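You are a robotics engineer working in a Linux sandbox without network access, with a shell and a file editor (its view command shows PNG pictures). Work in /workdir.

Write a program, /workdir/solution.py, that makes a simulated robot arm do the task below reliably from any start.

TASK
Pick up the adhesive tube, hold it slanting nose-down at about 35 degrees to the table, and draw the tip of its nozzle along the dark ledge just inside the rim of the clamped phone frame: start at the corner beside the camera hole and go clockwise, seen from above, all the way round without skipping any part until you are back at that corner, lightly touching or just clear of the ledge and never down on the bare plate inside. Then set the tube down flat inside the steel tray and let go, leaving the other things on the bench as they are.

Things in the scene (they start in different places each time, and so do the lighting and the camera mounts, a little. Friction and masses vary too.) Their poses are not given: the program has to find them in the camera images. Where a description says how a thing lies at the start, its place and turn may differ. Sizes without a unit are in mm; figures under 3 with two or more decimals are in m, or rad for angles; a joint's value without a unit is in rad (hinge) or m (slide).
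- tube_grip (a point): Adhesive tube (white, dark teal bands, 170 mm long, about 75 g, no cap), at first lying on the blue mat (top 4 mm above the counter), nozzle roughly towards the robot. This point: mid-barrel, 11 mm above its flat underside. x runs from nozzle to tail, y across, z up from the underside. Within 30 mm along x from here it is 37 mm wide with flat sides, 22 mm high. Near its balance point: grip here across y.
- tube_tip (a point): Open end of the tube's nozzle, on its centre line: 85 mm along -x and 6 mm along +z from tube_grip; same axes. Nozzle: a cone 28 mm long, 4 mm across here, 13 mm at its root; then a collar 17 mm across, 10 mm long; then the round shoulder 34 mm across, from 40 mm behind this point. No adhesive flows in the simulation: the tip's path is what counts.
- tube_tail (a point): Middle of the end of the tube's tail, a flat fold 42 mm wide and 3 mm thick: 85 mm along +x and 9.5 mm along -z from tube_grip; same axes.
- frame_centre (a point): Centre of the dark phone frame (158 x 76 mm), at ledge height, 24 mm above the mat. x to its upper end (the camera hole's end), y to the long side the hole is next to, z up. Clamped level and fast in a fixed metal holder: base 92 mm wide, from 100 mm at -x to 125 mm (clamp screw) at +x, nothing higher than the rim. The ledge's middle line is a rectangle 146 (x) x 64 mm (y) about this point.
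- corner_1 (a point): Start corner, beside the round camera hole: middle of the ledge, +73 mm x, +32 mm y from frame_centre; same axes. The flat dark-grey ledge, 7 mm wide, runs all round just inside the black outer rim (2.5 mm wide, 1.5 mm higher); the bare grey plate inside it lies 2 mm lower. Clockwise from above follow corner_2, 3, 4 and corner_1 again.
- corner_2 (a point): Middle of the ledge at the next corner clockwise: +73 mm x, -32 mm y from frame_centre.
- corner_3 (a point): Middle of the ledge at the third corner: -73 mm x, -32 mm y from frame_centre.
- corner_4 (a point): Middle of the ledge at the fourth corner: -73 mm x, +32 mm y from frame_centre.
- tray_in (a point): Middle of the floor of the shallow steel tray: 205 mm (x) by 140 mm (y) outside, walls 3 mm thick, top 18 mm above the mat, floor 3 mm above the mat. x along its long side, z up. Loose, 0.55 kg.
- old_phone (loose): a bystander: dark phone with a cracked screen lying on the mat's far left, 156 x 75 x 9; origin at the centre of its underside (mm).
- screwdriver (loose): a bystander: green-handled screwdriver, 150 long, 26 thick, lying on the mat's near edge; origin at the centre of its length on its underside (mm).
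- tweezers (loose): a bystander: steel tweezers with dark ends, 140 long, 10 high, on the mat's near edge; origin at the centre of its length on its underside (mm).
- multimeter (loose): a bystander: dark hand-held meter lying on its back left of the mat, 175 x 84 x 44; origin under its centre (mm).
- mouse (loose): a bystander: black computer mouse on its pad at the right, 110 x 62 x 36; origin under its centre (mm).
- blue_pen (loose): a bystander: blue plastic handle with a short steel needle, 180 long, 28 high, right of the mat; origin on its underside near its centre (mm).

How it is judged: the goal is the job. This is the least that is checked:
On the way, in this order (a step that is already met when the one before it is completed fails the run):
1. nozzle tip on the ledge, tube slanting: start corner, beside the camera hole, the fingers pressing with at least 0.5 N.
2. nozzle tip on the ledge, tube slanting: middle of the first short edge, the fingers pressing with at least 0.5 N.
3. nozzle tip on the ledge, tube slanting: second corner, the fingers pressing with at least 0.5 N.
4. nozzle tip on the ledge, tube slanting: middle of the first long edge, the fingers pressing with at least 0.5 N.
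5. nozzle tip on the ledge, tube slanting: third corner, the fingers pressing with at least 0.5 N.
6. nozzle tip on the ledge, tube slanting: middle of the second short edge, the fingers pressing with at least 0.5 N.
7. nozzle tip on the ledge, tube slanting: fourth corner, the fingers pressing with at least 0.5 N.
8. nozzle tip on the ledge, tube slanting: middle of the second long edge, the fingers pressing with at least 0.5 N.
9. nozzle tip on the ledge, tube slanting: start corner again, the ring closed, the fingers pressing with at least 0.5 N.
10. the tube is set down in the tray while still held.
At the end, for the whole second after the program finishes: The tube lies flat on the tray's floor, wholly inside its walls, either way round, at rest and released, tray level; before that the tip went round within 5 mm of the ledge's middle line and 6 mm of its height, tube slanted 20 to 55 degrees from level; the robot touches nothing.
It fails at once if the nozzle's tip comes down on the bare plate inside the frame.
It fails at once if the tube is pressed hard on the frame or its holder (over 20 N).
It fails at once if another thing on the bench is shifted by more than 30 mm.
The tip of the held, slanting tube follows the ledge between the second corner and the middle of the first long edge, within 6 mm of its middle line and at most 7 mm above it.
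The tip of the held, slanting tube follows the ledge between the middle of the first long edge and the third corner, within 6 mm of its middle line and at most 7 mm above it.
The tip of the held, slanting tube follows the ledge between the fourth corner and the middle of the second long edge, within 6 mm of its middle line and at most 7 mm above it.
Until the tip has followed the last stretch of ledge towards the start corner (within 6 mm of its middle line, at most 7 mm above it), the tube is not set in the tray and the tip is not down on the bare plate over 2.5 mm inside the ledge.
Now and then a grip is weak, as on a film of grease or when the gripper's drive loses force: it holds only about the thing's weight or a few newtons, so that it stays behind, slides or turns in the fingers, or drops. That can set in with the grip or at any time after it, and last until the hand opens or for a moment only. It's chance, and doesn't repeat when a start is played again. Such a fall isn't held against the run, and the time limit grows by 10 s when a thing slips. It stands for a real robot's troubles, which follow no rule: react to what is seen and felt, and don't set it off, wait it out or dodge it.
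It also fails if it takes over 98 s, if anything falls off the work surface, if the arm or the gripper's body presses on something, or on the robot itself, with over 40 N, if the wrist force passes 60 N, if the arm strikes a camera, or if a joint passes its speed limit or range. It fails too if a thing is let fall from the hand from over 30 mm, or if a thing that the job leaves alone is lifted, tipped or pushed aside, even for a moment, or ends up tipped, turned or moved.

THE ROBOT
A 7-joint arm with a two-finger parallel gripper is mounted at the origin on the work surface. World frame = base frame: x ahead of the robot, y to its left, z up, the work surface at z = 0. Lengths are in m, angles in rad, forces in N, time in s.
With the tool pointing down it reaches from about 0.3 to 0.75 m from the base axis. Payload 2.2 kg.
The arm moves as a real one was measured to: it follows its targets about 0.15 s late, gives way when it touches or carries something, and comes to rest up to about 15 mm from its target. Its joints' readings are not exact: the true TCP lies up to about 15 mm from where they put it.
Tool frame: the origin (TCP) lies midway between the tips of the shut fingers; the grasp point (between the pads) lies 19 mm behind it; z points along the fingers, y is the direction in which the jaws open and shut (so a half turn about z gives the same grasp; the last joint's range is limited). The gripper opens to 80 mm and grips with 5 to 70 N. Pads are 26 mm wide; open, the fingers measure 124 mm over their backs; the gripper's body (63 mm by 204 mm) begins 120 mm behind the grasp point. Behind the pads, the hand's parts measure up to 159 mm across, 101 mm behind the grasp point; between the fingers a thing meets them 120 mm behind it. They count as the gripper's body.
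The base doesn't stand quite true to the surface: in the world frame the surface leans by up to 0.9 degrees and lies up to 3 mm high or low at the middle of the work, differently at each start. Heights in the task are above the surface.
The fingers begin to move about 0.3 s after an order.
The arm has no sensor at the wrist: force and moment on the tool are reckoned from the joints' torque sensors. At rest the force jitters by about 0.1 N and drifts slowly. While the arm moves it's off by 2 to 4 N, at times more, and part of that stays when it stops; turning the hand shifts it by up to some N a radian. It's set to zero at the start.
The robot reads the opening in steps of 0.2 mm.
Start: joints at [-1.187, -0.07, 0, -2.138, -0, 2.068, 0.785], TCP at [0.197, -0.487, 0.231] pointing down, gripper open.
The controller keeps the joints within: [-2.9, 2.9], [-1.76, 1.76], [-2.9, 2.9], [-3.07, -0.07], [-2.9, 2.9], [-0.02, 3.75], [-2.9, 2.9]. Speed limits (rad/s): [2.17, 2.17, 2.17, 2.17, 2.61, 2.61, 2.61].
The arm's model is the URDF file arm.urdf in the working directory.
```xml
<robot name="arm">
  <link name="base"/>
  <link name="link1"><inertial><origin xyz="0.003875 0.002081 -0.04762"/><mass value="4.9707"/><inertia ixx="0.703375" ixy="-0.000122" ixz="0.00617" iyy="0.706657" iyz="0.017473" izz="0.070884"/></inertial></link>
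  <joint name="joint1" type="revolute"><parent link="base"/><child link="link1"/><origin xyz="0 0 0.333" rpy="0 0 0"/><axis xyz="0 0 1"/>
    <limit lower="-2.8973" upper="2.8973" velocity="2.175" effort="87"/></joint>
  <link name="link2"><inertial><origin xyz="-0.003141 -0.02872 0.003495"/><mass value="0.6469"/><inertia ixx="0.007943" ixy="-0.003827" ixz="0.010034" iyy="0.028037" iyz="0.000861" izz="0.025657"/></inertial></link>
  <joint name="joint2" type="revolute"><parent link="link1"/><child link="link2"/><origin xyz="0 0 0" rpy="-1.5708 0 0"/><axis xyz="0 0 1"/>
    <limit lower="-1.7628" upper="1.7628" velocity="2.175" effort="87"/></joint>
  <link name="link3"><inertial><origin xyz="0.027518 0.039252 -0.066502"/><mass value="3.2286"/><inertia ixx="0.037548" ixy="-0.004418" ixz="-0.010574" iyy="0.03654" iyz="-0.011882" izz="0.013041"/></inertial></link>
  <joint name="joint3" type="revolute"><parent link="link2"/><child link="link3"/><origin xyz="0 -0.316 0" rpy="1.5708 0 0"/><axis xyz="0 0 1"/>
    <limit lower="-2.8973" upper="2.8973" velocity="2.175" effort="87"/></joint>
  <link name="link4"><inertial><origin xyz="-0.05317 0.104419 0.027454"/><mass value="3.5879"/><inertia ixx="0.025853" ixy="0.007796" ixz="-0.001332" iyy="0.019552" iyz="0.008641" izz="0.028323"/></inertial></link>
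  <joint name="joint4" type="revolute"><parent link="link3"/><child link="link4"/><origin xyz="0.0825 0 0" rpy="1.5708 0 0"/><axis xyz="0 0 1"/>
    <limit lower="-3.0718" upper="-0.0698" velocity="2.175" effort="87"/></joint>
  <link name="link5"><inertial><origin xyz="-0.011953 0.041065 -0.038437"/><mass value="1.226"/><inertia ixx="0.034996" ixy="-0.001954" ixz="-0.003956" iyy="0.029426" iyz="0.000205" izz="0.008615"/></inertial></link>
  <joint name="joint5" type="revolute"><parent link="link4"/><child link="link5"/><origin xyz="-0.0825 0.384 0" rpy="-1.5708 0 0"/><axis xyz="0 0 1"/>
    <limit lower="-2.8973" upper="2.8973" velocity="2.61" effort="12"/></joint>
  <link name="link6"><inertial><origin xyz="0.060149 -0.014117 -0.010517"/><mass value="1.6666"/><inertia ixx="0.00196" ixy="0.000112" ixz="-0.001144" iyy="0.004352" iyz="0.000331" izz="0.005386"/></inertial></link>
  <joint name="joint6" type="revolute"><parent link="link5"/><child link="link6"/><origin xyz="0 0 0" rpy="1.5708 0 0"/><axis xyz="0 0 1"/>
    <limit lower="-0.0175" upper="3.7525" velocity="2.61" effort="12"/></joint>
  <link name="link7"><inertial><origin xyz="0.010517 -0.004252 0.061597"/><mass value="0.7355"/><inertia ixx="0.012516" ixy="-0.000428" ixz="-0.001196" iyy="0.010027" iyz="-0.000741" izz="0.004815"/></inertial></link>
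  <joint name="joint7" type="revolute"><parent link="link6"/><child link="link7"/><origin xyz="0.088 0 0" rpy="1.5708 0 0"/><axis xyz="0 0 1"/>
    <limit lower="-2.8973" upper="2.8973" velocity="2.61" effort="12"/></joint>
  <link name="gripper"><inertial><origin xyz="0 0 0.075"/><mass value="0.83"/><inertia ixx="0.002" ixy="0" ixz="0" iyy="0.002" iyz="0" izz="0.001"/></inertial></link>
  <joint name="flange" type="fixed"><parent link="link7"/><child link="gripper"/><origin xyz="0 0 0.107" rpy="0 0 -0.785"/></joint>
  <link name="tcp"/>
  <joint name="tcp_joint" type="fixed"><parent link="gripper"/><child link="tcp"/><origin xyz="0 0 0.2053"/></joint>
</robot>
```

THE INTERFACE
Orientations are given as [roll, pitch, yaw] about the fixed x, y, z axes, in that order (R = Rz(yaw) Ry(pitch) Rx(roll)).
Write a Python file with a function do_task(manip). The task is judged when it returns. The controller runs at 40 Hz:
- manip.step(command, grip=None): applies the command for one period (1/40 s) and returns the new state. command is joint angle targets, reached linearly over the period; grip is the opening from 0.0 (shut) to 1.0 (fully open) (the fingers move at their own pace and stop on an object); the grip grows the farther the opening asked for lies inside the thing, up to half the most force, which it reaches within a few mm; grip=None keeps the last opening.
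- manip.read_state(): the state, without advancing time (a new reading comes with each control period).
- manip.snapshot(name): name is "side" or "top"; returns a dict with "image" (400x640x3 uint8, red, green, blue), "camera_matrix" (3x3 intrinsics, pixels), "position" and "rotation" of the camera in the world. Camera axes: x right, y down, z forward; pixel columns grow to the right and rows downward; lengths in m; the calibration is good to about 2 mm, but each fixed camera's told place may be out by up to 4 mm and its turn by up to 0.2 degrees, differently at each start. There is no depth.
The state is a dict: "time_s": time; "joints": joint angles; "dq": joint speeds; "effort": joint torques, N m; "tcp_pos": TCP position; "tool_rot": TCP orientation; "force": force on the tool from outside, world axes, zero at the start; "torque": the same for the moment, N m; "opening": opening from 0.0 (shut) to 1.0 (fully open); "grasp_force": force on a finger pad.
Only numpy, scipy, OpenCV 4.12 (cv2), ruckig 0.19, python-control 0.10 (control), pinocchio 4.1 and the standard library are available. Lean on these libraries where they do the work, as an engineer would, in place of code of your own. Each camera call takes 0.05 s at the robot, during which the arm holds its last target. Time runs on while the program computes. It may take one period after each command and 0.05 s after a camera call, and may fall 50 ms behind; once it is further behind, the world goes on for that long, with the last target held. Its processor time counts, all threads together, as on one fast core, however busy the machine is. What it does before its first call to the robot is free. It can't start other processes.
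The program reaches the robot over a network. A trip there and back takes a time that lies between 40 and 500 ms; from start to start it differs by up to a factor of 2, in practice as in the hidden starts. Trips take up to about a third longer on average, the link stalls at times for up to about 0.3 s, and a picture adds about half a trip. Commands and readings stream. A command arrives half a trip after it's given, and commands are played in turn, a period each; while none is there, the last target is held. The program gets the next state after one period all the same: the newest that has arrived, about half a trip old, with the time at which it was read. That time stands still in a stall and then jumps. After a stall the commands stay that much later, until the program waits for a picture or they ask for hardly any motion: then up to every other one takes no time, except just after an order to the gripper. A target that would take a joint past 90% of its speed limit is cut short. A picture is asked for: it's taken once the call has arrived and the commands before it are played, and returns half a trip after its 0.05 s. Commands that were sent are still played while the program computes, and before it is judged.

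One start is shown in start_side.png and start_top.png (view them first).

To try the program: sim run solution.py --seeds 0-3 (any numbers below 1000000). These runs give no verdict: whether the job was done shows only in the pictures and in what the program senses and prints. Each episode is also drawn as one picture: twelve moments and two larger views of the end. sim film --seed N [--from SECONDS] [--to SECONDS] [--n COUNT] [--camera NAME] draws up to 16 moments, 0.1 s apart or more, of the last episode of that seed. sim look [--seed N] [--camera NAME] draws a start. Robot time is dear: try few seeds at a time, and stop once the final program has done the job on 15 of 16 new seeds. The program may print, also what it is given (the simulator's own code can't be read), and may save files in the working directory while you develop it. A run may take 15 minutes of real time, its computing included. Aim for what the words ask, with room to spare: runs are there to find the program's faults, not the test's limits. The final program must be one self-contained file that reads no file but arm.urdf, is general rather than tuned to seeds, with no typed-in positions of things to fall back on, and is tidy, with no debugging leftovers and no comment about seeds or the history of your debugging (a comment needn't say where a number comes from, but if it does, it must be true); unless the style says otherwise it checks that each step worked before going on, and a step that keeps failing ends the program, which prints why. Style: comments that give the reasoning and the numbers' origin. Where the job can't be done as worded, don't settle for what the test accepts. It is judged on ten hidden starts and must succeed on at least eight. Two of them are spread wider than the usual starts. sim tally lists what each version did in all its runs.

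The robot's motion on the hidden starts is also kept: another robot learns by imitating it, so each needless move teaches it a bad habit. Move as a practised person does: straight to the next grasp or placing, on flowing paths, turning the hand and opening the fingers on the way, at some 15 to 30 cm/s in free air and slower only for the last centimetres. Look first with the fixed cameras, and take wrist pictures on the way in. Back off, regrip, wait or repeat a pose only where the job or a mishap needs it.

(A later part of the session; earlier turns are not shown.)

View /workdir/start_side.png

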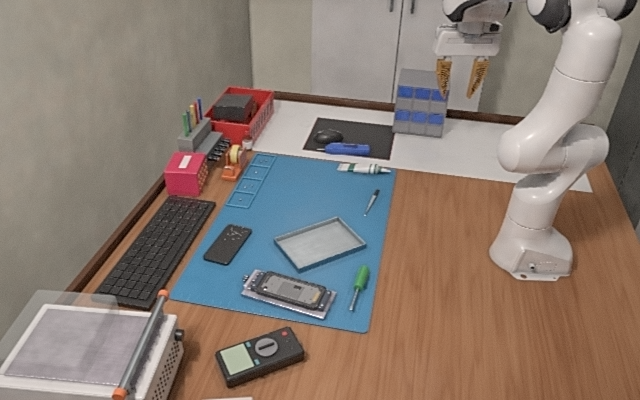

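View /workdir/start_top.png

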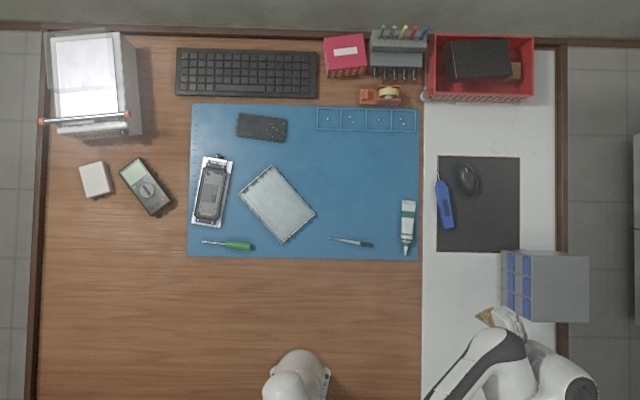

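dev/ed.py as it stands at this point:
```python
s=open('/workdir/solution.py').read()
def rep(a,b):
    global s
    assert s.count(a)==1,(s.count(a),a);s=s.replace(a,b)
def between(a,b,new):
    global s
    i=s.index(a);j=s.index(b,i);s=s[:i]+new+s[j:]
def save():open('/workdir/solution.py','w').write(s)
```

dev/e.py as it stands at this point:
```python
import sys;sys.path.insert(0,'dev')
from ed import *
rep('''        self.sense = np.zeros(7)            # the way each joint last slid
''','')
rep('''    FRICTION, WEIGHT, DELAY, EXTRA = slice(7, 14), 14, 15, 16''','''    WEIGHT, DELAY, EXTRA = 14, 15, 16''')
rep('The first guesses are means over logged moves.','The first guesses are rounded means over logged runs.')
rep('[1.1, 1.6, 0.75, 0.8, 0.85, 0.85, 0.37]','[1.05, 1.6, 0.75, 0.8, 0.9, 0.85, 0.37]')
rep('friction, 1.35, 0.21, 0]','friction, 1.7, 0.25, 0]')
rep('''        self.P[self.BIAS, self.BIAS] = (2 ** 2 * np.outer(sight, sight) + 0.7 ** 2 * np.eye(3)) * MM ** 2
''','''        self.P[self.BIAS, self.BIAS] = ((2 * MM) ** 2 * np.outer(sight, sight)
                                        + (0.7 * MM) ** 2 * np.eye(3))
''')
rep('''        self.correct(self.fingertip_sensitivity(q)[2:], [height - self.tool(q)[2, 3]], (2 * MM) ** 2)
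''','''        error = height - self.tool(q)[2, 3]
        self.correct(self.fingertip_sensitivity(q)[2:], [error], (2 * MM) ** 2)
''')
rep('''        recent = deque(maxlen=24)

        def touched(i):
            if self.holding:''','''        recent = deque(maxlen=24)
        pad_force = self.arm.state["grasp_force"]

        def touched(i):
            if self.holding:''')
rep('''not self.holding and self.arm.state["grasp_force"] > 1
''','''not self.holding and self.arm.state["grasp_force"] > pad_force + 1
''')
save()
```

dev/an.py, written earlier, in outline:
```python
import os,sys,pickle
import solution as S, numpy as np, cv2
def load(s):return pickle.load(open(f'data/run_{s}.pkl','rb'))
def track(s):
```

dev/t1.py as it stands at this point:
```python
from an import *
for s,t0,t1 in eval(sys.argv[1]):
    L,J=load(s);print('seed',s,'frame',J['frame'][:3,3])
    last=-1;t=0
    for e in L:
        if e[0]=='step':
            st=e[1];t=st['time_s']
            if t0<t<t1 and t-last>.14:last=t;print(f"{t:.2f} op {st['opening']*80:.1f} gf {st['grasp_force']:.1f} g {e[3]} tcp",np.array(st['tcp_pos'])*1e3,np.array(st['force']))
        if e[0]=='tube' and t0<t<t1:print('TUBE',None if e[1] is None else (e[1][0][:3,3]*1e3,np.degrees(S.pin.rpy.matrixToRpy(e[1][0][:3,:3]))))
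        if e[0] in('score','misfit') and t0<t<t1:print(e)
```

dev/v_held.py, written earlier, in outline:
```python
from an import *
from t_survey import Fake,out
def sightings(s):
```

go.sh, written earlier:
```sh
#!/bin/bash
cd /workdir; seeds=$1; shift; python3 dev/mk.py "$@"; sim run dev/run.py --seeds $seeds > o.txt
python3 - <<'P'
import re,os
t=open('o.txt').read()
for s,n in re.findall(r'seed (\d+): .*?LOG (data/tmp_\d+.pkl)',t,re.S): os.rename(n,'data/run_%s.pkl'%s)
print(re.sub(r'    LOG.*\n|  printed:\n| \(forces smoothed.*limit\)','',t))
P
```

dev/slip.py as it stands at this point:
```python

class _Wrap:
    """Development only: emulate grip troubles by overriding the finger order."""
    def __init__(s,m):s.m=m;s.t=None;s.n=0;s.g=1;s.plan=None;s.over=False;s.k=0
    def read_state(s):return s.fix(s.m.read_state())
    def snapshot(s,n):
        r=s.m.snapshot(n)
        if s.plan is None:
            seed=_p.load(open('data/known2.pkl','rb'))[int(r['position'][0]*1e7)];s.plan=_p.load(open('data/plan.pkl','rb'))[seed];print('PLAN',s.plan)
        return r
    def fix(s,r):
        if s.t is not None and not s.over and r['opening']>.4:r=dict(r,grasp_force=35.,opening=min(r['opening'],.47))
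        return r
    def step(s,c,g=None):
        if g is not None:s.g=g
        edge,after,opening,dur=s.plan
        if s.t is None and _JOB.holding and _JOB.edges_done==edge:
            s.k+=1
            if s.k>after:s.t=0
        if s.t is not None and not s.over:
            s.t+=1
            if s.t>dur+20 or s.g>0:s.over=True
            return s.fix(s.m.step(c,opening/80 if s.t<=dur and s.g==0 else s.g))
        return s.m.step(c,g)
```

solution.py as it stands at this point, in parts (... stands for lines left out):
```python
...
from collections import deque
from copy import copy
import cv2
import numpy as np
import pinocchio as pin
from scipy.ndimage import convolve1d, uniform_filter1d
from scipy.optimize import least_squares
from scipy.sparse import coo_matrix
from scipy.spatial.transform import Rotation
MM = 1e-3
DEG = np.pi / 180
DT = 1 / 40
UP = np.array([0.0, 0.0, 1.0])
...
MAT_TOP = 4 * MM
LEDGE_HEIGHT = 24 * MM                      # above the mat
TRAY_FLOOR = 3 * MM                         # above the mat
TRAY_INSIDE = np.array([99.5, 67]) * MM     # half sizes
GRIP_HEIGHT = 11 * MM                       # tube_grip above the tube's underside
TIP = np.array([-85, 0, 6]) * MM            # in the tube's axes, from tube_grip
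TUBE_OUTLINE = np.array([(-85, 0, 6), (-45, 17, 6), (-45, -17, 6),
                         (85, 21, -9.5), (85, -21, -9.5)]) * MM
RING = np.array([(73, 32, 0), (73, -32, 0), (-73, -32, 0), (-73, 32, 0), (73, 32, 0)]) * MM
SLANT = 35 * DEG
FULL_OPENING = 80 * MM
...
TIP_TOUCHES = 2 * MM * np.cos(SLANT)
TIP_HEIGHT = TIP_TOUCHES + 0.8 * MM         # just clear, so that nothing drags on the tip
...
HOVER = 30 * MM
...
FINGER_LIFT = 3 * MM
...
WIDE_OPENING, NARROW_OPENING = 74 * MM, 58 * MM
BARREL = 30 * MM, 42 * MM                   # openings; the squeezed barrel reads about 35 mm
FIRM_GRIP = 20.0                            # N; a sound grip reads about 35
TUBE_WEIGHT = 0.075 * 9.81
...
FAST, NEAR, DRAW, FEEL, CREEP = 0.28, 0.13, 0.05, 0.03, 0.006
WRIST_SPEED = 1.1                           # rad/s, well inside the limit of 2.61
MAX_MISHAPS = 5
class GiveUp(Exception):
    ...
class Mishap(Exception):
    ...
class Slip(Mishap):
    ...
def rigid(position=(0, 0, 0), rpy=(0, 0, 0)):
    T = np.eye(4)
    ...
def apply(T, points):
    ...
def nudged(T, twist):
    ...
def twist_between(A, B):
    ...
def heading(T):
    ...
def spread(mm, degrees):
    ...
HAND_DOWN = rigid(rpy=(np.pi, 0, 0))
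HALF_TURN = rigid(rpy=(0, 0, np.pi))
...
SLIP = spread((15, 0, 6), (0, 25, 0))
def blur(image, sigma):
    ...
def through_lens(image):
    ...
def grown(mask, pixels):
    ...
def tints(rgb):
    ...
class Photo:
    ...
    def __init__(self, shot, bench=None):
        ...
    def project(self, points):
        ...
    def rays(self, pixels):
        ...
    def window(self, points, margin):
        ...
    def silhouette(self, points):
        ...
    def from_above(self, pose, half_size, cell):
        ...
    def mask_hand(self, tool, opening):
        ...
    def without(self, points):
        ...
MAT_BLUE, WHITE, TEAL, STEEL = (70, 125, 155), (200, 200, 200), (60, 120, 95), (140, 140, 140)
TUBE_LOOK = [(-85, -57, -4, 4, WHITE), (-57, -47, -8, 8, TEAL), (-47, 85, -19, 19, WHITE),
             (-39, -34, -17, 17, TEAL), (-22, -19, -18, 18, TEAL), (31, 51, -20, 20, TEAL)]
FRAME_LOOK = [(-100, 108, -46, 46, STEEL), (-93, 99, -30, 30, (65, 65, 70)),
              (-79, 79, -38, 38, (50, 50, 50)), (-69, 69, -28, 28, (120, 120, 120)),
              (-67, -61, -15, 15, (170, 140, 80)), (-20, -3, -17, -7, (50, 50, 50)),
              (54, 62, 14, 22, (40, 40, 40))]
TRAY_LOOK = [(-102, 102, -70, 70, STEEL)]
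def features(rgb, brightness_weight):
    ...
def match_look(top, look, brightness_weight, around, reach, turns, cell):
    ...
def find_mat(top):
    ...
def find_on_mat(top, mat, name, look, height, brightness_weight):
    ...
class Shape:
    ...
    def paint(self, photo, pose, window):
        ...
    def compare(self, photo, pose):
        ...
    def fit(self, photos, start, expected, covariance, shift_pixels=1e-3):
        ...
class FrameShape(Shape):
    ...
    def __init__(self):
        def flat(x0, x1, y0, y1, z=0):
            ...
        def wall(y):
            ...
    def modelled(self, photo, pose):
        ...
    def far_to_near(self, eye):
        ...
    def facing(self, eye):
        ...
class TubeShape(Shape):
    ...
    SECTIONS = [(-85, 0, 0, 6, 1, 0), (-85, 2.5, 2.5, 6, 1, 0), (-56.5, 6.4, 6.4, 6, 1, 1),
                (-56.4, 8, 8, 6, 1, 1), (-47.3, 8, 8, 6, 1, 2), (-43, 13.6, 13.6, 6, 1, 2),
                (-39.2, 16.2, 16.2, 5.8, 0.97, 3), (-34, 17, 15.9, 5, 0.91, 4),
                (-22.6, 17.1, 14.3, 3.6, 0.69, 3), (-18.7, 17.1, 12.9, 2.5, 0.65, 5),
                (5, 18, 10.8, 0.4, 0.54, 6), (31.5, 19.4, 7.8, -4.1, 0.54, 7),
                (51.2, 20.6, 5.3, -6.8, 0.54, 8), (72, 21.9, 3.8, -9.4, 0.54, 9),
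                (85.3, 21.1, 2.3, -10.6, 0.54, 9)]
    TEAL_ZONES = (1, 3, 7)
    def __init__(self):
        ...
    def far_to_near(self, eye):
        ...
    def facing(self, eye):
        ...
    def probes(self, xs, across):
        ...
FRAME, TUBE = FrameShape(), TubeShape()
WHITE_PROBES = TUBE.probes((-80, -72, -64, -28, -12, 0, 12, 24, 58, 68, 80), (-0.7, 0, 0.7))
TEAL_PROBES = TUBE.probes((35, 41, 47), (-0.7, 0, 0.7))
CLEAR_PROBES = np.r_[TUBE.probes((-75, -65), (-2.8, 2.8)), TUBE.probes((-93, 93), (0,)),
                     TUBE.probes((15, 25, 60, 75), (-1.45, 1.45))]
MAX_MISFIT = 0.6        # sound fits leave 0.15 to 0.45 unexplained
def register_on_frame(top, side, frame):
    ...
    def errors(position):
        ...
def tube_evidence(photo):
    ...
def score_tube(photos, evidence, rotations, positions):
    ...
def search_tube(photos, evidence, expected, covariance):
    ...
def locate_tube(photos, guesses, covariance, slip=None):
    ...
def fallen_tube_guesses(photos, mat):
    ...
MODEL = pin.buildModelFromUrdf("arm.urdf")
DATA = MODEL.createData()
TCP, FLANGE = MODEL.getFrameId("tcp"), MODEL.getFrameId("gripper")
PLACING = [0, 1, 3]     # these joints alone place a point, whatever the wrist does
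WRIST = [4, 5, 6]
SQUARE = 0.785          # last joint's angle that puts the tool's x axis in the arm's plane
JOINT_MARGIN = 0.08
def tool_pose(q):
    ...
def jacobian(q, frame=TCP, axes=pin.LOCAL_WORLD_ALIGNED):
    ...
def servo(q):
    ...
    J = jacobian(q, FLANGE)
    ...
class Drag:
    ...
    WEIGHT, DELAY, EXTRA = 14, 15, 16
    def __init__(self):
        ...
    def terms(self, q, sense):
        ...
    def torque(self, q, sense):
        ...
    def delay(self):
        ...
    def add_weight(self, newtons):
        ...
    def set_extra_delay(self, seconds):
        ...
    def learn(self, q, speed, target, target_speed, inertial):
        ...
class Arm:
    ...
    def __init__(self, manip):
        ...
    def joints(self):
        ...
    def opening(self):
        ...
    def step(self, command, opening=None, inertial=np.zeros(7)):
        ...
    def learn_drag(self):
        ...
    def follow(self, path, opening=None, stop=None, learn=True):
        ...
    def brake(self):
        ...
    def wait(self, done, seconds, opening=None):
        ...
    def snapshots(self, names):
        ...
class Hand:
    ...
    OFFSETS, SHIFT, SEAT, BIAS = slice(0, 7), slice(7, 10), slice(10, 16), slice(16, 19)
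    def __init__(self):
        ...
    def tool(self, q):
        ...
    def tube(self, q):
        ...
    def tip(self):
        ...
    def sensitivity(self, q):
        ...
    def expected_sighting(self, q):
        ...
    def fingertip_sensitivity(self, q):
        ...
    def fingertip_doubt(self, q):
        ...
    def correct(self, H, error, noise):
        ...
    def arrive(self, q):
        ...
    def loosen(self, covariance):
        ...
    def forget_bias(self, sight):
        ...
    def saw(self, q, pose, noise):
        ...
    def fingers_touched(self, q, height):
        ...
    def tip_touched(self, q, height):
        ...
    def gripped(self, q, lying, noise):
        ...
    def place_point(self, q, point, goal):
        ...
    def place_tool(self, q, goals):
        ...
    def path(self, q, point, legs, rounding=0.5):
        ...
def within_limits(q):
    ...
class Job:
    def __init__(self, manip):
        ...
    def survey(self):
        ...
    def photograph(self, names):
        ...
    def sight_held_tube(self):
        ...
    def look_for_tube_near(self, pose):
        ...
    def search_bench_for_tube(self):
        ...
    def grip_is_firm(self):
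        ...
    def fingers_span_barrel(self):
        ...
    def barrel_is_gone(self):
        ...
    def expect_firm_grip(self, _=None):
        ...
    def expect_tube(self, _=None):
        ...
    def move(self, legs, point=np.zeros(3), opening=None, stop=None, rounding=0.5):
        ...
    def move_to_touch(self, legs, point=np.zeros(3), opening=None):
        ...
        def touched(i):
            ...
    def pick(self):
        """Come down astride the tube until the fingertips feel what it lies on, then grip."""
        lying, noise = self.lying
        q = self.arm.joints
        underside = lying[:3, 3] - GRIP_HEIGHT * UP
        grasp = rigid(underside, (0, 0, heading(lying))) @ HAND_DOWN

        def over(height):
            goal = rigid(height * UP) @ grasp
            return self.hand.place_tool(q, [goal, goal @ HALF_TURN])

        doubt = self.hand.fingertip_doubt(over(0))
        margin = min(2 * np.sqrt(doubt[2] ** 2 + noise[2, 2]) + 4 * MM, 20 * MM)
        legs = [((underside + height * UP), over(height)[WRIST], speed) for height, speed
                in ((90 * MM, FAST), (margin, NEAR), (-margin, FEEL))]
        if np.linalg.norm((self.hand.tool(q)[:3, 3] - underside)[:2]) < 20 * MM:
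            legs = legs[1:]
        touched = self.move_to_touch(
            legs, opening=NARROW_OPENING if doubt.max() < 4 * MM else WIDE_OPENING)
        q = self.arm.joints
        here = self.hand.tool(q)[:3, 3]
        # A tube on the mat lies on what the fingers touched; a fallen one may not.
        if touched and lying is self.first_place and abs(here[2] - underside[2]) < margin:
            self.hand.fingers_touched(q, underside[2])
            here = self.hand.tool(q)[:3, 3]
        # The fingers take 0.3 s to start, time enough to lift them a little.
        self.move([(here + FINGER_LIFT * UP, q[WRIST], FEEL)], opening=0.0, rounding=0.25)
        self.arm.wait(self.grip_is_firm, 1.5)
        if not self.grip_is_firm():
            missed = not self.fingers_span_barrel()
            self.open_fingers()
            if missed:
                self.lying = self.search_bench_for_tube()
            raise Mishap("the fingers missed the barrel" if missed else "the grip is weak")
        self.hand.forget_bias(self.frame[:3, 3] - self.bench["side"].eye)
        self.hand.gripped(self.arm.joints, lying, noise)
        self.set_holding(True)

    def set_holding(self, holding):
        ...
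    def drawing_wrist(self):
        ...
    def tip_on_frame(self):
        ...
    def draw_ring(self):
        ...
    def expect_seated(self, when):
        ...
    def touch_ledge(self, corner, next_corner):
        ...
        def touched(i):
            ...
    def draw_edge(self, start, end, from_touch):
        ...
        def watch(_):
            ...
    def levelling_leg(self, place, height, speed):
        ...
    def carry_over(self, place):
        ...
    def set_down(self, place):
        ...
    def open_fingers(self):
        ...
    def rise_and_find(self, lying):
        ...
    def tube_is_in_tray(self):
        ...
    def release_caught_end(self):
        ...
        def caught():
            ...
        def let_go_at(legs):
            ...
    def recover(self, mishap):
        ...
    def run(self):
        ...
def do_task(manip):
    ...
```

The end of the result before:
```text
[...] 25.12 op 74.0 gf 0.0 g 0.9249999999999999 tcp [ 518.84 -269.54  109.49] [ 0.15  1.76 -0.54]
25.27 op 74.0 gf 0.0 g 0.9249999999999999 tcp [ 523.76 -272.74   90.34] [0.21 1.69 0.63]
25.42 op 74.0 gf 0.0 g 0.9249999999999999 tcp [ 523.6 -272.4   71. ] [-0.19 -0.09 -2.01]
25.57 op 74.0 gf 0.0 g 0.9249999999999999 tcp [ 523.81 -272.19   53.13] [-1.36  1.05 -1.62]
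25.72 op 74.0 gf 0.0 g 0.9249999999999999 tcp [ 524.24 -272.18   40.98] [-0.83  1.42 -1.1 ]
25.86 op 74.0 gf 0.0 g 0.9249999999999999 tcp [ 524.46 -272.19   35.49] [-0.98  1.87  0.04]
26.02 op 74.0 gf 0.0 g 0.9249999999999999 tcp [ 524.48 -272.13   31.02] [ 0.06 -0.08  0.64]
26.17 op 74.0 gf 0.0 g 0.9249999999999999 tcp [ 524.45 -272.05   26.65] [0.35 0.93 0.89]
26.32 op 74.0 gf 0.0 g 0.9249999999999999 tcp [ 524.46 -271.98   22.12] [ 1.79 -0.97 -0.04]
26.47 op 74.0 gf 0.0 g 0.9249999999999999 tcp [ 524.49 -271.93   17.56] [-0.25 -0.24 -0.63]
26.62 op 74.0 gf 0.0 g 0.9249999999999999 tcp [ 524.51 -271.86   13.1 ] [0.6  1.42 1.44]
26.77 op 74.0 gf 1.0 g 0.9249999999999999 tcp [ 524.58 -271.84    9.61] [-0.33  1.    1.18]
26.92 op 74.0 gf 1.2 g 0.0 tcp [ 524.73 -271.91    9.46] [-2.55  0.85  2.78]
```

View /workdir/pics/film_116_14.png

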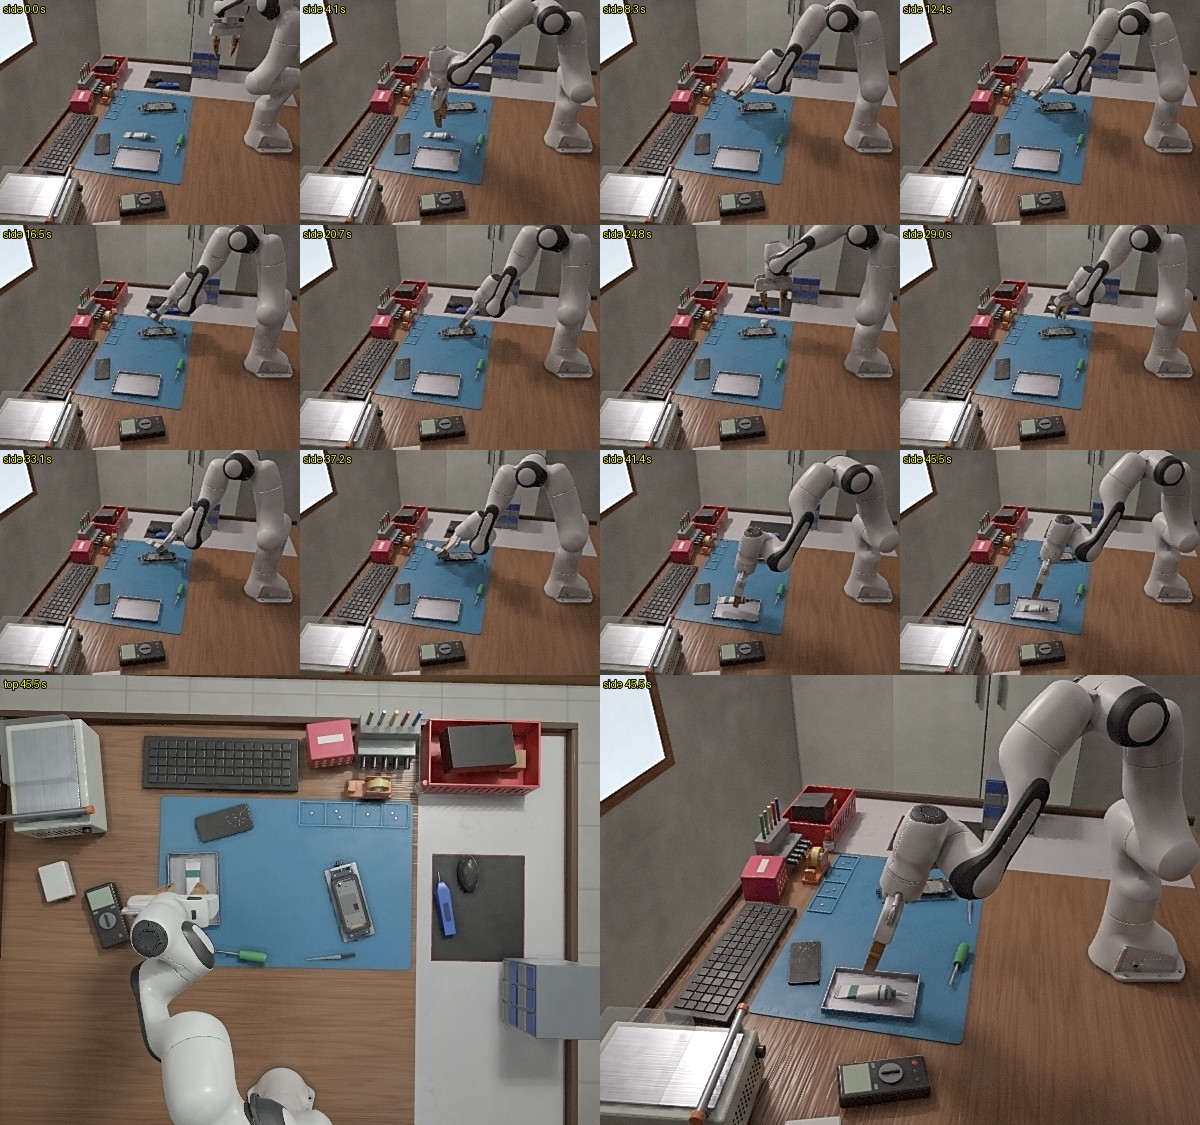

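```bash
cd /workdir && export OMP_NUM_THREADS=1 OPENBLAS_NUM_THREADS=1; cat > dev/e.py <<'E'
import sys;sys.path.insert(0,'dev')
from ed import *
rep('''        """Come down astride the tube until the fingertips feel what it lies on, then grip."""
        lying, noise = self.lying
        q = self.arm.joints
        underside = lying[:3, 3] - GRIP_HEIGHT * UP
        grasp = rigid(underside, (0, 0, heading(lying))) @ HAND_DOWN
''','''        """Come down astride the tube until the fingertips feel what it lies on, then grip."""
        lying, noise = self.lying
        on_mat = lying is self.first_place      # a fallen tube may be propped up on something
        q = self.arm.joints
        underside = lying[:3, 3] - GRIP_HEIGHT * UP
        pitch = 0 if on_mat else np.clip(-np.arcsin(lying[2, 0]), -15 * DEG, 15 * DEG)
        grasp = rigid(underside, (0, pitch, heading(lying))) @ HAND_DOWN
''')
rep('''        legs = [((underside + height * UP), over(height)[WRIST], speed) for height, speed
                in ((90 * MM, FAST), (margin, NEAR), (-margin, FEEL))]''','''        # Fingers that reached past a propped tube would later land before it does.
        depth = margin if on_mat else doubt[2]
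        legs = [(underside + height * UP, over(height)[WRIST], speed) for height, speed
                in ((90 * MM, FAST), (margin, NEAR), (-depth, FEEL))]''')
rep('''        # A tube on the mat lies on what the fingers touched; a fallen one may not.
        if touched and lying is self.first_place and abs(here[2] - underside[2]) < margin:''','''        if touched and on_mat and abs(here[2] - underside[2]) < margin:''')
save()
E
python3 dev/e.py; python3 - <<'E'
import pickle
p=pickle.load(open('data/plan.pkl','rb'));p.update({45:(0,0,38,14)});pickle.dump(p,open('data/plan.pkl','wb'))
E
dev/go.sh 12,45 slip; sim tally | tail -2; python3 - <<'E'
import sys;sys.path.insert(0,'dev')
from an import *
for s in (12,45,14,9,10,11,17,51):
    L,J=load(s);e=[e for e in L if e[0]=='saw'][-1];print(s,'fingertips above underside',S.apply(np.linalg.inv(e[8]),np.zeros(3))*1e3+(0,0,11),np.degrees(np.arcsin(e[8][2,0])))
E
```

```text
seed 12: ran (66.19 s, 1.9 s of it while the program computed)
  peaks: {'wrist_N': 12.95, 'joint_speed': 0.58}
    PLAN (1, 50, 42, 14)
    the tip met the ledge +0.6 mm from where the cameras put it
    edge 1: tip 1.2 mm from the corner, 2.8 mm above the ledge
    15.8 s: the grip gave way
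    25.7 s: the grip gave way
    33.9 s: the grip gave way
    the tip met the ledge -0.8 mm from where the cameras put it
    edge 2: tip 0.9 mm from the corner, 2.9 mm above the ledge
    edge 3: tip 0.7 mm from the corner, 1.4 mm above the ledge
    edge 4: tip 0.3 mm from the corner, 2.7 mm above the ledge
    the tube has moved in the fingers
    the tube lies 9 mm from the tray's nearest wall
    done
seed 45: ran (40.3 s, 1.26 s of it while the program computed)
  peaks: {'wrist_N': 10.63, 'joint_speed': 0.52}
    PLAN (0, 0, 38, 14)
    6.6 s: the grip gave way
    the tip met the ledge +1.7 mm from where the cameras put it
    edge 1: tip 0.3 mm from the corner, 3.3 mm above the ledge
    edge 2: tip 1.1 mm from the corner, 3.0 mm above the ledge
    edge 3: tip 0.5 mm from the corner, 2.2 mm above the ledge
    edge 4: tip 0.6 mm from the corner, 2.1 mm above the ledge
    the tube lies 12 mm from the tray's nearest wall
    done
seed 12 drawn, picture: /workdir/pics/film_118_12.png
seed 45 drawn, picture: /workdir/pics/film_118_45.png
2 run

version 12, dev/run.py: 2 runs, on seeds 12,45; peak wrist force 13 N, highest fall 11 mm, largest shift of a thing to be left alone 0 mm
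The program as it stands hasn't run.
12 fingertips above underside [-5.74 -0.39 -3.92] 21.374653345663447
45 fingertips above underside [1.18 0.09 7.78] 2.4845421964976584
14 fingertips above underside [  3.22   0.07 -13.92] 12.114985931437934
9 fingertips above underside [-5.15 -0.16  4.36] 1.4895532547424672
10 fingertips above underside [-7.03 -0.14  4.94] 1.0134890820326883
11 fingertips above underside [-2.01 -0.07  4.18] 0.10672163924525865
17 fingertips above underside [-0.06  0.01  3.84] 0.9752691762060169
51 fingertips above underside [-3.22 -0.13  3.01] 0.5298995009934447
```

```bash
cd /workdir && export OMP_NUM_THREADS=1 OPENBLAS_NUM_THREADS=1; python3 dev/t1.py "[(12,18.5,42),(12,58,67)]" | awk 'NR%2==1 || !/ op /'; python3 - <<'E'
import sys;sys.path.insert(0,'dev')
from an import *
saws(12)
E
sim film --seed 12 --from 21 --to 42 --n 16 --camera side
```

```text
seed 12 frame [0.51 0.22 0.03]
19.31 op 0.4 gf 0.0 g 0.9249999999999999 tcp [306.67  95.57 204.3 ] [-0.95 -1.08 -0.07]
19.60 op 0.4 gf 0.0 g 0.9249999999999999 tcp [310.64  96.15 203.27] [-3.95 -0.04  1.19]
19.90 op 25.2 gf 0.0 g 0.9249999999999999 tcp [369.4  109.7  186.58] [-1.7  -0.01  1.05]
20.19 op 54.1 gf 0.0 g 0.9249999999999999 tcp [446.73 128.37 163.81] [-0.96  1.61  2.15]
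20.50 op 73.8 gf 0.0 g 0.9249999999999999 tcp [522.25 146.52 143.92] [-1.29  2.02  0.05]
20.79 op 74.0 gf 0.0 g 0.9249999999999999 tcp [586.56 162.02 120.27] [-1.4  -0.64  0.21]
21.08 op 74.0 gf 0.0 g 0.9249999999999999 tcp [594.67 164.53  83.17] [-2.38 -1.44 -0.19]
21.38 op 74.0 gf 0.0 g 0.9249999999999999 tcp [594.74 165.06  51.77] [-2.08  1.04  0.29]
21.66 op 74.0 gf 0.0 g 0.9249999999999999 tcp [595.   165.26  40.98] [-3.06 -0.87  2.51]
21.94 op 74.0 gf 0.0 g 0.9249999999999999 tcp [594.97 165.36  33.56] [-0.93  0.41  0.13]
22.23 op 74.0 gf 0.1 g 0.0 tcp [595.17 165.47  32.28] [-1.75  1.44  1.42]
22.52 op 68.6 gf 0.0 g None tcp [595.32 165.51  35.75] [-0.68 -2.07 -1.15]
22.84 op 37.8 gf 0.0 g None tcp [594.94 165.4   35.91] [-1.37 -1.56 -1.49]
23.15 op 34.5 gf 35.0 g None tcp [594.91 165.4   35.93] [-1.62 -1.78 -1.27]
23.45 op 34.5 gf 35.0 g None tcp [595.66 164.98  41.86] [-2.18 -0.03 -2.13]
23.76 op 34.5 gf 35.0 g None tcp [611.61 160.9   63.9 ] [-0.8   1.18 -3.18]
24.05 op 34.5 gf 35.0 g None tcp [628.19 155.84  82.07] [-2.36  1.12 -2.78]
24.35 op 34.5 gf 35.0 g None tcp [638.5  151.98 103.57] [-0.84 -0.03 -1.61]
24.65 op 34.5 gf 35.0 g None tcp [641.75 148.68 113.15] [-1.07  0.86  0.12]
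('score', np.float32(0.8405784))
('score', np.float32(0.8408906))
('misfit', np.float64(0.2774228249947845))
TUBE (array([637.57, 143.47, 106.22]), array([ 19.39, -37.78, -19.15]))
25.62 op 34.5 gf 35.0 g None tcp [643.87 149.04 104.99] [-1.17  0.16 -1.64]
25.93 op 33.3 gf 35.0 g None tcp [643.78 149.46 100.9 ] [-2.    0.97  0.28]
26.21 op 33.3 gf 35.0 g None tcp [643.73 150.87  89.42] [ 0.41 -2.01  0.28]
26.51 op 33.3 gf 35.0 g None tcp [644.9  151.15  90.11] [-0.51 -2.09 -0.42]
26.79 op 33.3 gf 35.0 g None tcp [644.02 150.94  94.4 ] [-1.85 -0.88 -3.9 ]
27.09 op 33.3 gf 35.0 g None tcp [643.69 144.11 116.16] [-1.24  2.55 -1.95]
27.40 op 33.3 gf 35.0 g None tcp [640.83 117.77 108.53] [-1.37  0.5   0.22]
27.69 op 33.3 gf 35.0 g None tcp [637.88  91.59 100.54] [-1.78  1.12  0.08]
28.02 op 33.3 gf 35.0 g None tcp [634.45  62.6   91.09] [ 0.01 -0.42  0.06]
28.32 op 33.3 gf 35.0 g None tcp [633.3   49.13  69.38] [ 0.25 -1.92 -0.4 ]
('score', np.float32(0.81909204))
('score', np.float32(0.8247384))
('misfit', np.float64(0.23657450787515877))
TUBE (array([630.52,  54.12,  56.5 ]), array([-0.12,  1.47, 18.94]))
29.00 op 33.3 gf 35.0 g None tcp [634.28  49.06  56.52] [0.52 0.15 1.28]
29.31 op 33.3 gf 35.0 g None tcp [634.36  48.89  52.87] [-1.61  1.19  1.06]
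29.61 op 33.3 gf 35.0 g None tcp [635.21  47.26  28.68] [-0.33 -0.23 -0.72]
29.91 op 33.3 gf 35.0 g None tcp [635.76  47.08  16.82] [-1.34 -0.56  0.07]
30.21 op 33.3 gf 35.0 g 0.725 tcp [637.42  47.23  15.06] [-2.97 -0.3   7.23]
30.50 op 33.3 gf 35.0 g None tcp [638.26  47.31  15.25] [-2.96  0.03  3.41]
30.79 op 45.7 gf 0.0 g None tcp [638.47  47.32  15.42] [-2.48 -0.06 -0.46]
31.11 op 57.9 gf 0.0 g 0.725 tcp [638.47  47.32  15.41] [-2.42  0.39 -0.69]
31.41 op 57.9 gf 0.0 g 0.725 tcp [640.89  48.7   16.99] [-2.05 -0.45  0.35]
31.70 op 57.9 gf 0.1 g 0.725 tcp [641.57  49.02  10.5 ] [-1.73 -0.91  0.57]
32.01 op 57.9 gf 0.5 g 0.0 tcp [641.79  49.02  10.08] [-1.92 -1.68  2.41]
32.30 op 56.8 gf 0.0 g None tcp [641.82  49.02  12.62] [-1.27 -1.42  0.51]
32.75 op 33.7 gf 35.0 g None tcp [641.51  49.01  13.55] [-0.1  -0.99 -1.3 ]
33.05 op 33.7 gf 35.0 g None tcp [641.52  49.    14.08] [ 0.01 -2.45 -2.89]
33.35 op 33.7 gf 35.0 g None tcp [642.86  49.15  39.98] [-0.81  0.38 -1.94]
33.66 op 33.7 gf 35.0 g None tcp [647.48  63.56  75.15] [-0.98 -1.67 -2.03]
33.96 op 33.1 gf 35.0 g None tcp [651.14  93.75  95.69] [-1.14 -0.83  0.26]
34.25 op 33.1 gf 35.0 g None tcp [648.94 121.35 112.21] [-0.98 -0.01 -1.01]
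34.56 op 33.1 gf 35.0 g None tcp [646.95 128.16 118.19] [-0.14 -1.03 -3.44]
34.85 op 33.1 gf 35.0 g None tcp [646.59 127.83 118.05] [-0.97 -0.34 -2.24]
35.16 op 33.1 gf 35.0 g None tcp [646.02 127.13 137.74] [-1.36 -1.05 -1.65]
35.45 op 33.1 gf 35.0 g None tcp [643.65 108.04 131.27] [-1.2  -0.56 -0.37]
35.73 op 33.1 gf 35.0 g None tcp [642.23  83.89 113.67] [-0.12  0.33  0.47]
36.02 op 33.1 gf 35.0 g None tcp [639.69  60.96  97.08] [-1.23  0.67  0.21]
36.33 op 33.1 gf 35.0 g None tcp [639.14  47.61  70.77] [-0.56  1.63 -2.03]
('score', np.float32(0.7796291))
('score', np.float32(0.7746422))
('misfit', np.float64(0.2431020965105824))
TUBE (array([631.8 ,  53.25,  58.29]), array([-0.15, -0.24, 18.7 ]))
37.15 op 33.1 gf 35.0 g None tcp [640.    47.63  57.79] [ 0.3  -1.79  0.44]
37.45 op 33.1 gf 35.0 g None tcp [640.1   47.67  54.74] [-0.73 -0.97  1.58]
37.75 op 33.1 gf 35.0 g None tcp [639.53  47.9   28.16] [-1.33 -1.78  0.85]
38.05 op 33.1 gf 35.0 g None tcp [639.87  48.1   17.02] [-1.07 -0.88 -1.72]
38.34 op 33.3 gf 35.0 g 0.725 tcp [640.58  48.11  15.82] [-3.71 -0.45  7.49]
38.64 op 33.3 gf 35.0 g None tcp [640.87  48.11  15.67] [-4.28 -0.45 10.06]
38.94 op 40.9 gf 0.0 g None tcp [641.42  48.14  16.1 ] [-2.67 -1.03  0.19]
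39.24 op 57.9 gf 0.0 g 0.725 tcp [641.42  48.15  16.1 ] [-2.32 -0.58  0.75]
39.55 op 57.9 gf 0.0 g 0.725 tcp [640.77  48.07  16.52] [-1.46  0.28  1.35]
39.84 op 57.9 gf 0.0 g 0.725 tcp [640.13  48.24  11.91] [-2.12 -0.29  0.15]
40.15 op 57.9 gf 0.6 g 0.0 tcp [640.77  48.32  10.01] [-2.7  -0.78  2.07]
40.43 op 55.2 gf 0.0 g None tcp [640.43  48.3   13.22] [-1.76 -1.44 -1.71]
40.74 op 33.5 gf 35.0 g None tcp [639.98  48.26  13.98] [-2.11 -2.01 -0.77]
41.04 op 33.5 gf 35.0 g None tcp [639.9   48.26  14.3 ] [-1.63 -1.95 -2.61]
41.34 op 33.5 gf 35.0 g None tcp [640.97  48.37  38.03] [-0.17 -0.02 -0.4 ]
41.65 op 33.5 gf 35.0 g None tcp [644.39  60.45  73.16] [-1.55 -0.7  -0.16]
41.98 op 33.5 gf 35.0 g None tcp [649.38  91.47  94.7 ] [-0.78 -1.19 -3.15]
seed 12 frame [0.51 0.22 0.03]
58.02 op 33.5 gf 35.0 g None tcp [660.2  -99.07  94.39] [-1.07  2.27 -0.68]
58.33 op 33.5 gf 35.0 g None tcp [ 660.68 -130.46   68.81] [-4.03  0.91 -0.39]
('score', np.float32(0.31513783))
('score', np.float32(0.59187835))
('misfit', np.float64(0.3222564578339745))
TUBE (array([ 655.56, -130.84,   70.7 ]), array([ -0.37,  21.37, -89.02]))
58.89 op 33.5 gf 35.0 g None tcp [ 661.53 -130.51   62.78] [-2.98  0.87 -1.81]
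59.20 op 33.5 gf 35.0 g None tcp [ 660.91 -128.84   60.55] [-2.7  -0.4   0.76]
59.50 op 33.5 gf 35.0 g None tcp [ 662.3  -123.33   40.23] [-2.1  -0.06  0.48]
59.80 op 33.5 gf 35.0 g 0.725 tcp [ 667.19 -120.36   29.27] [-3.03  1.26 11.21]
60.09 op 33.5 gf 35.0 g None tcp [ 668.69 -120.92   31.09] [-2.6   0.72  0.15]
60.43 op 56.4 gf 0.0 g 0.725 tcp [ 667.18 -123.74   31.01] [-3.86  1.95  0.28]
60.73 op 57.9 gf 0.0 g 0.725 tcp [ 667.19 -123.73   31.3 ] [-4.22  1.41 -1.41]
61.02 op 57.9 gf 0.0 g 0.725 tcp [ 668.2  -123.78   59.18] [-2.3   1.18 -0.17]
('score', np.float32(0.0))
('score', np.float32(0.0))
TUBE None
61.70 op 57.9 gf 0.0 g None tcp [ 665.13 -123.54  105.8 ] [-0.96  0.21 -1.36]
62.00 op 57.9 gf 0.0 g None tcp [ 665.22 -123.25  109.47] [-2.45 -0.41 -2.49]
62.30 op 57.9 gf 0.0 g None tcp [ 653.05 -120.2   136.57] [-0.22 -0.29  1.43]
62.59 op 57.9 gf 0.0 g None tcp [ 601.9  -106.16  147.82] [-3.28  1.14 -0.12]
62.99 op 57.9 gf 0.0 g None tcp [524.41 -84.91 164.54] [-2.26  0.29 -0.3 ]
63.29 op 57.9 gf 0.0 g None tcp [472.67 -70.59 172.21] [-1.06 -1.72  1.07]
63.58 op 57.9 gf 0.0 g None tcp [414.91 -54.68 185.17] [-1.75 -0.43  0.99]
63.89 op 57.9 gf 0.0 g None tcp [351.48 -37.22 197.42] [1.11 0.03 0.07]
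('score', np.float32(0.360767))
('score', np.float32(0.35951093))
('score', np.float32(0.27780554))
('misfit', np.float64(0.2918873552050328))
TUBE (array([ 662.33, -113.95,   20.91]), array([  0.51,  -1.76, -89.39]))
innov [ 0.   -0.77  0.  ] [ 0.05 -0.   -0.03] sd [  2.   100.     2.01] [50.    1.01 50.  ] tip meas [  90.57 -171.4    -5.21] post [  90.17 -170.79   -5.21]
innov [-1.07  1.56 -2.03] [-0.12 -0.31 -0.15] sd [0.41 0.54 0.52] [1.3  0.33 0.35] tip meas [74.1  35.28 27.02] post [74.07 35.1  26.96]
innov [0.08 0.38 0.63] [-0.57  0.08  0.24] sd [0.41 0.55 0.53] [1.26 0.35 0.37] tip meas [ 72.16 -32.38   3.94] post [ 72.56 -33.09   2.85]
innov [ 0.   0.4 -0. ] [0.56 0.   0.03] sd [  2.83 100.02   6.33] [50.1   3.17 50.01] tip meas [26.51 26.74 22.75] post [26.34 26.5  22.75]
innov [1.07 0.34 0.1 ] [-1.39  0.52  1.  ] sd [0.41 0.55 0.52] [1.3  0.35 0.37] tip meas [ 75.1  -33.04  30.3 ] post [ 75.14 -33.16  30.18]
innov [-0.9  -0.3  -4.79] [-0.06  1.03 -0.04] sd [0.44 4.52 3.31] [1.69 0.87 1.15] tip meas [  90.72 -171.77   35.88] post [  89.44 -169.29   37.4 ]
innov [-0.   -0.07  0.  ] [0.06 0.   0.08] sd [  4.47 100.04   2.83] [50.01  1.41 50.09] tip meas [  92.2  -170.69   -6.04] post [  92.09 -170.53   -6.04]
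innov [ 0.24 -1.02 -2.71] [-0.09 -0.67 -0.19] sd [0.46 3.88 2.84] [1.84 1.35 1.82] tip meas [  91.82 -172.1    35.13] post [  91.13 -170.94   36.25]
innov [-0.   -0.02  0.  ] [0.09 0.   0.11] sd [  4.47 100.04   2.83] [50.01  1.41 50.09] tip meas [  91.54 -171.02   -6.04] post [  91.43 -170.86   -6.04]
innov [-0.71  1.91 -1.59] [-0.41  0.06  0.35] sd [0.41 0.56 0.52] [1.29 0.35 0.39] tip meas [ 74.2  -29.62  27.62] post [ 74.5  -30.5   26.93]
innov [0.74 0.32 0.51] [ 0.62 -0.41 -0.24] sd [0.41 0.54 0.52] [1.26 0.33 0.35] tip meas [-74.08 -31.02   3.49] post [-73.87 -31.96   2.88]
innov [-0.31 -1.61 -0.52] [-0.23 -0.64  0.93] sd [0.41 0.52 0.51] [1.23 0.33 0.34] tip meas [-71.93  30.86   0.68] post [-72.59  31.42   1.43]
innov [-0.23 -0.15 -0.33] [0.97 0.74 0.15] sd [0.41 0.54 0.52] [1.2  0.34 0.36] tip meas [72.92 31.86  3.  ] post [73.08 31.72  2.66]
innov [ 9.84 -1.11  8.64] [-0.2  21.45 -0.28] sd [12.19  2.67  2.45] [1.42 0.54 0.84] tip meas [ 211.75 -223.55   78.  ] post [ 211.65 -224.48   77.51]
scores [1.17 0.89 0.89 0.84 0.84 0.94 0.94 0.94 0.84 0.84 0.82 0.82 0.78 0.77 0.89 0.88 0.74 0.72 0.8  0.81 0.87 0.87 0.32 0.59 0.   0.   0.36 0.36 0.28] misfit [0.3  0.29 0.23 0.22 0.24 0.28 0.24 0.24 0.21 0.18 0.2  0.25 0.32 0.29]
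off [  2.     6.28  -0.33  -3.53  27.61 -15.11  15.83] sh [0.49 2.14 2.83] seat [ 10.78  -0.42 -11.8 ] drag [ 0.01  0.07  0.   -0.04  0.04  0.01 -0.03  1.04  1.64  0.75  0.84  0.91  0.85  0.35  2.8   0.26  0.  ]
picture: /workdir/pics/part_4_12.png
```

```bash
cd /workdir && export OMP_NUM_THREADS=1 OPENBLAS_NUM_THREADS=1; cat > dev/t6.py <<'E'
from v_held import *
L,J=load(12)
for e in L:
    if e[0]=='step' and (25.6<e[1]['time_s']<25.95 or 33.75<e[1]['time_s']<34.0):print('%.2f %.1f %.1f'%(e[1]['time_s'],e[1]['opening']*80,e[1]['grasp_force']),end=' | ')
print()
j,R=sightings(12);ph,e=R[-1];ph=ph[-1:]
w,t=S.tube_evidence(ph[0]);p2=S.copy(ph[0]);p2.rgb=np.dstack([w,np.maximum(w,t),w])*200+10;p2.grey=np.full_like(p2.grey,210)
cv2.imwrite('m.png',np.hstack([view(ph[0],e[4],j.frame,7,(36,40)),view(ph[0],e[2],j.frame,7,(36,40)),view(p2,e[4],j.frame,7,(36,40))]))
C=S.spread((3,3,3),(1,1.5,1.5))+S.SLIP
for st in (e[4],e[2]):
    P,c,m=S.TUBE.fit(ph,st,e[4],C);print(m,S.twist_between(e[4],P)*np.r_[[1e3]*3,[57.3]*3])
E
python3 dev/t6.py
```

View /workdir/m.png

```text
25.62 34.5 35.0 | 25.65 34.5 35.0 | 25.68 34.5 35.0 | 25.70 34.5 35.0 | 25.72 34.1 26.1 | 25.74 35.3 12.5 | 25.77 35.7 9.5 | 25.79 35.7 8.6 | 25.81 35.9 8.4 | 25.83 35.7 8.2 | 25.87 33.3 35.0 | 25.90 33.3 35.0 | 25.93 33.3 35.0 | 33.77 33.7 35.0 | 33.79 33.7 35.0 | 33.82 34.1 26.1 | 33.86 35.7 9.5 | 33.88 35.7 8.5 | 33.90 35.7 7.9 | 33.93 33.3 35.0 | 33.96 33.1 35.0 | 33.98 33.1 35.0 | 
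0.26074289525787314 [-0.   3.   0.7  0.1  0.6  0.3]
0.32025576449458537 [11.6 -0.6  8.3 -0.  21.4 -0.3]
```

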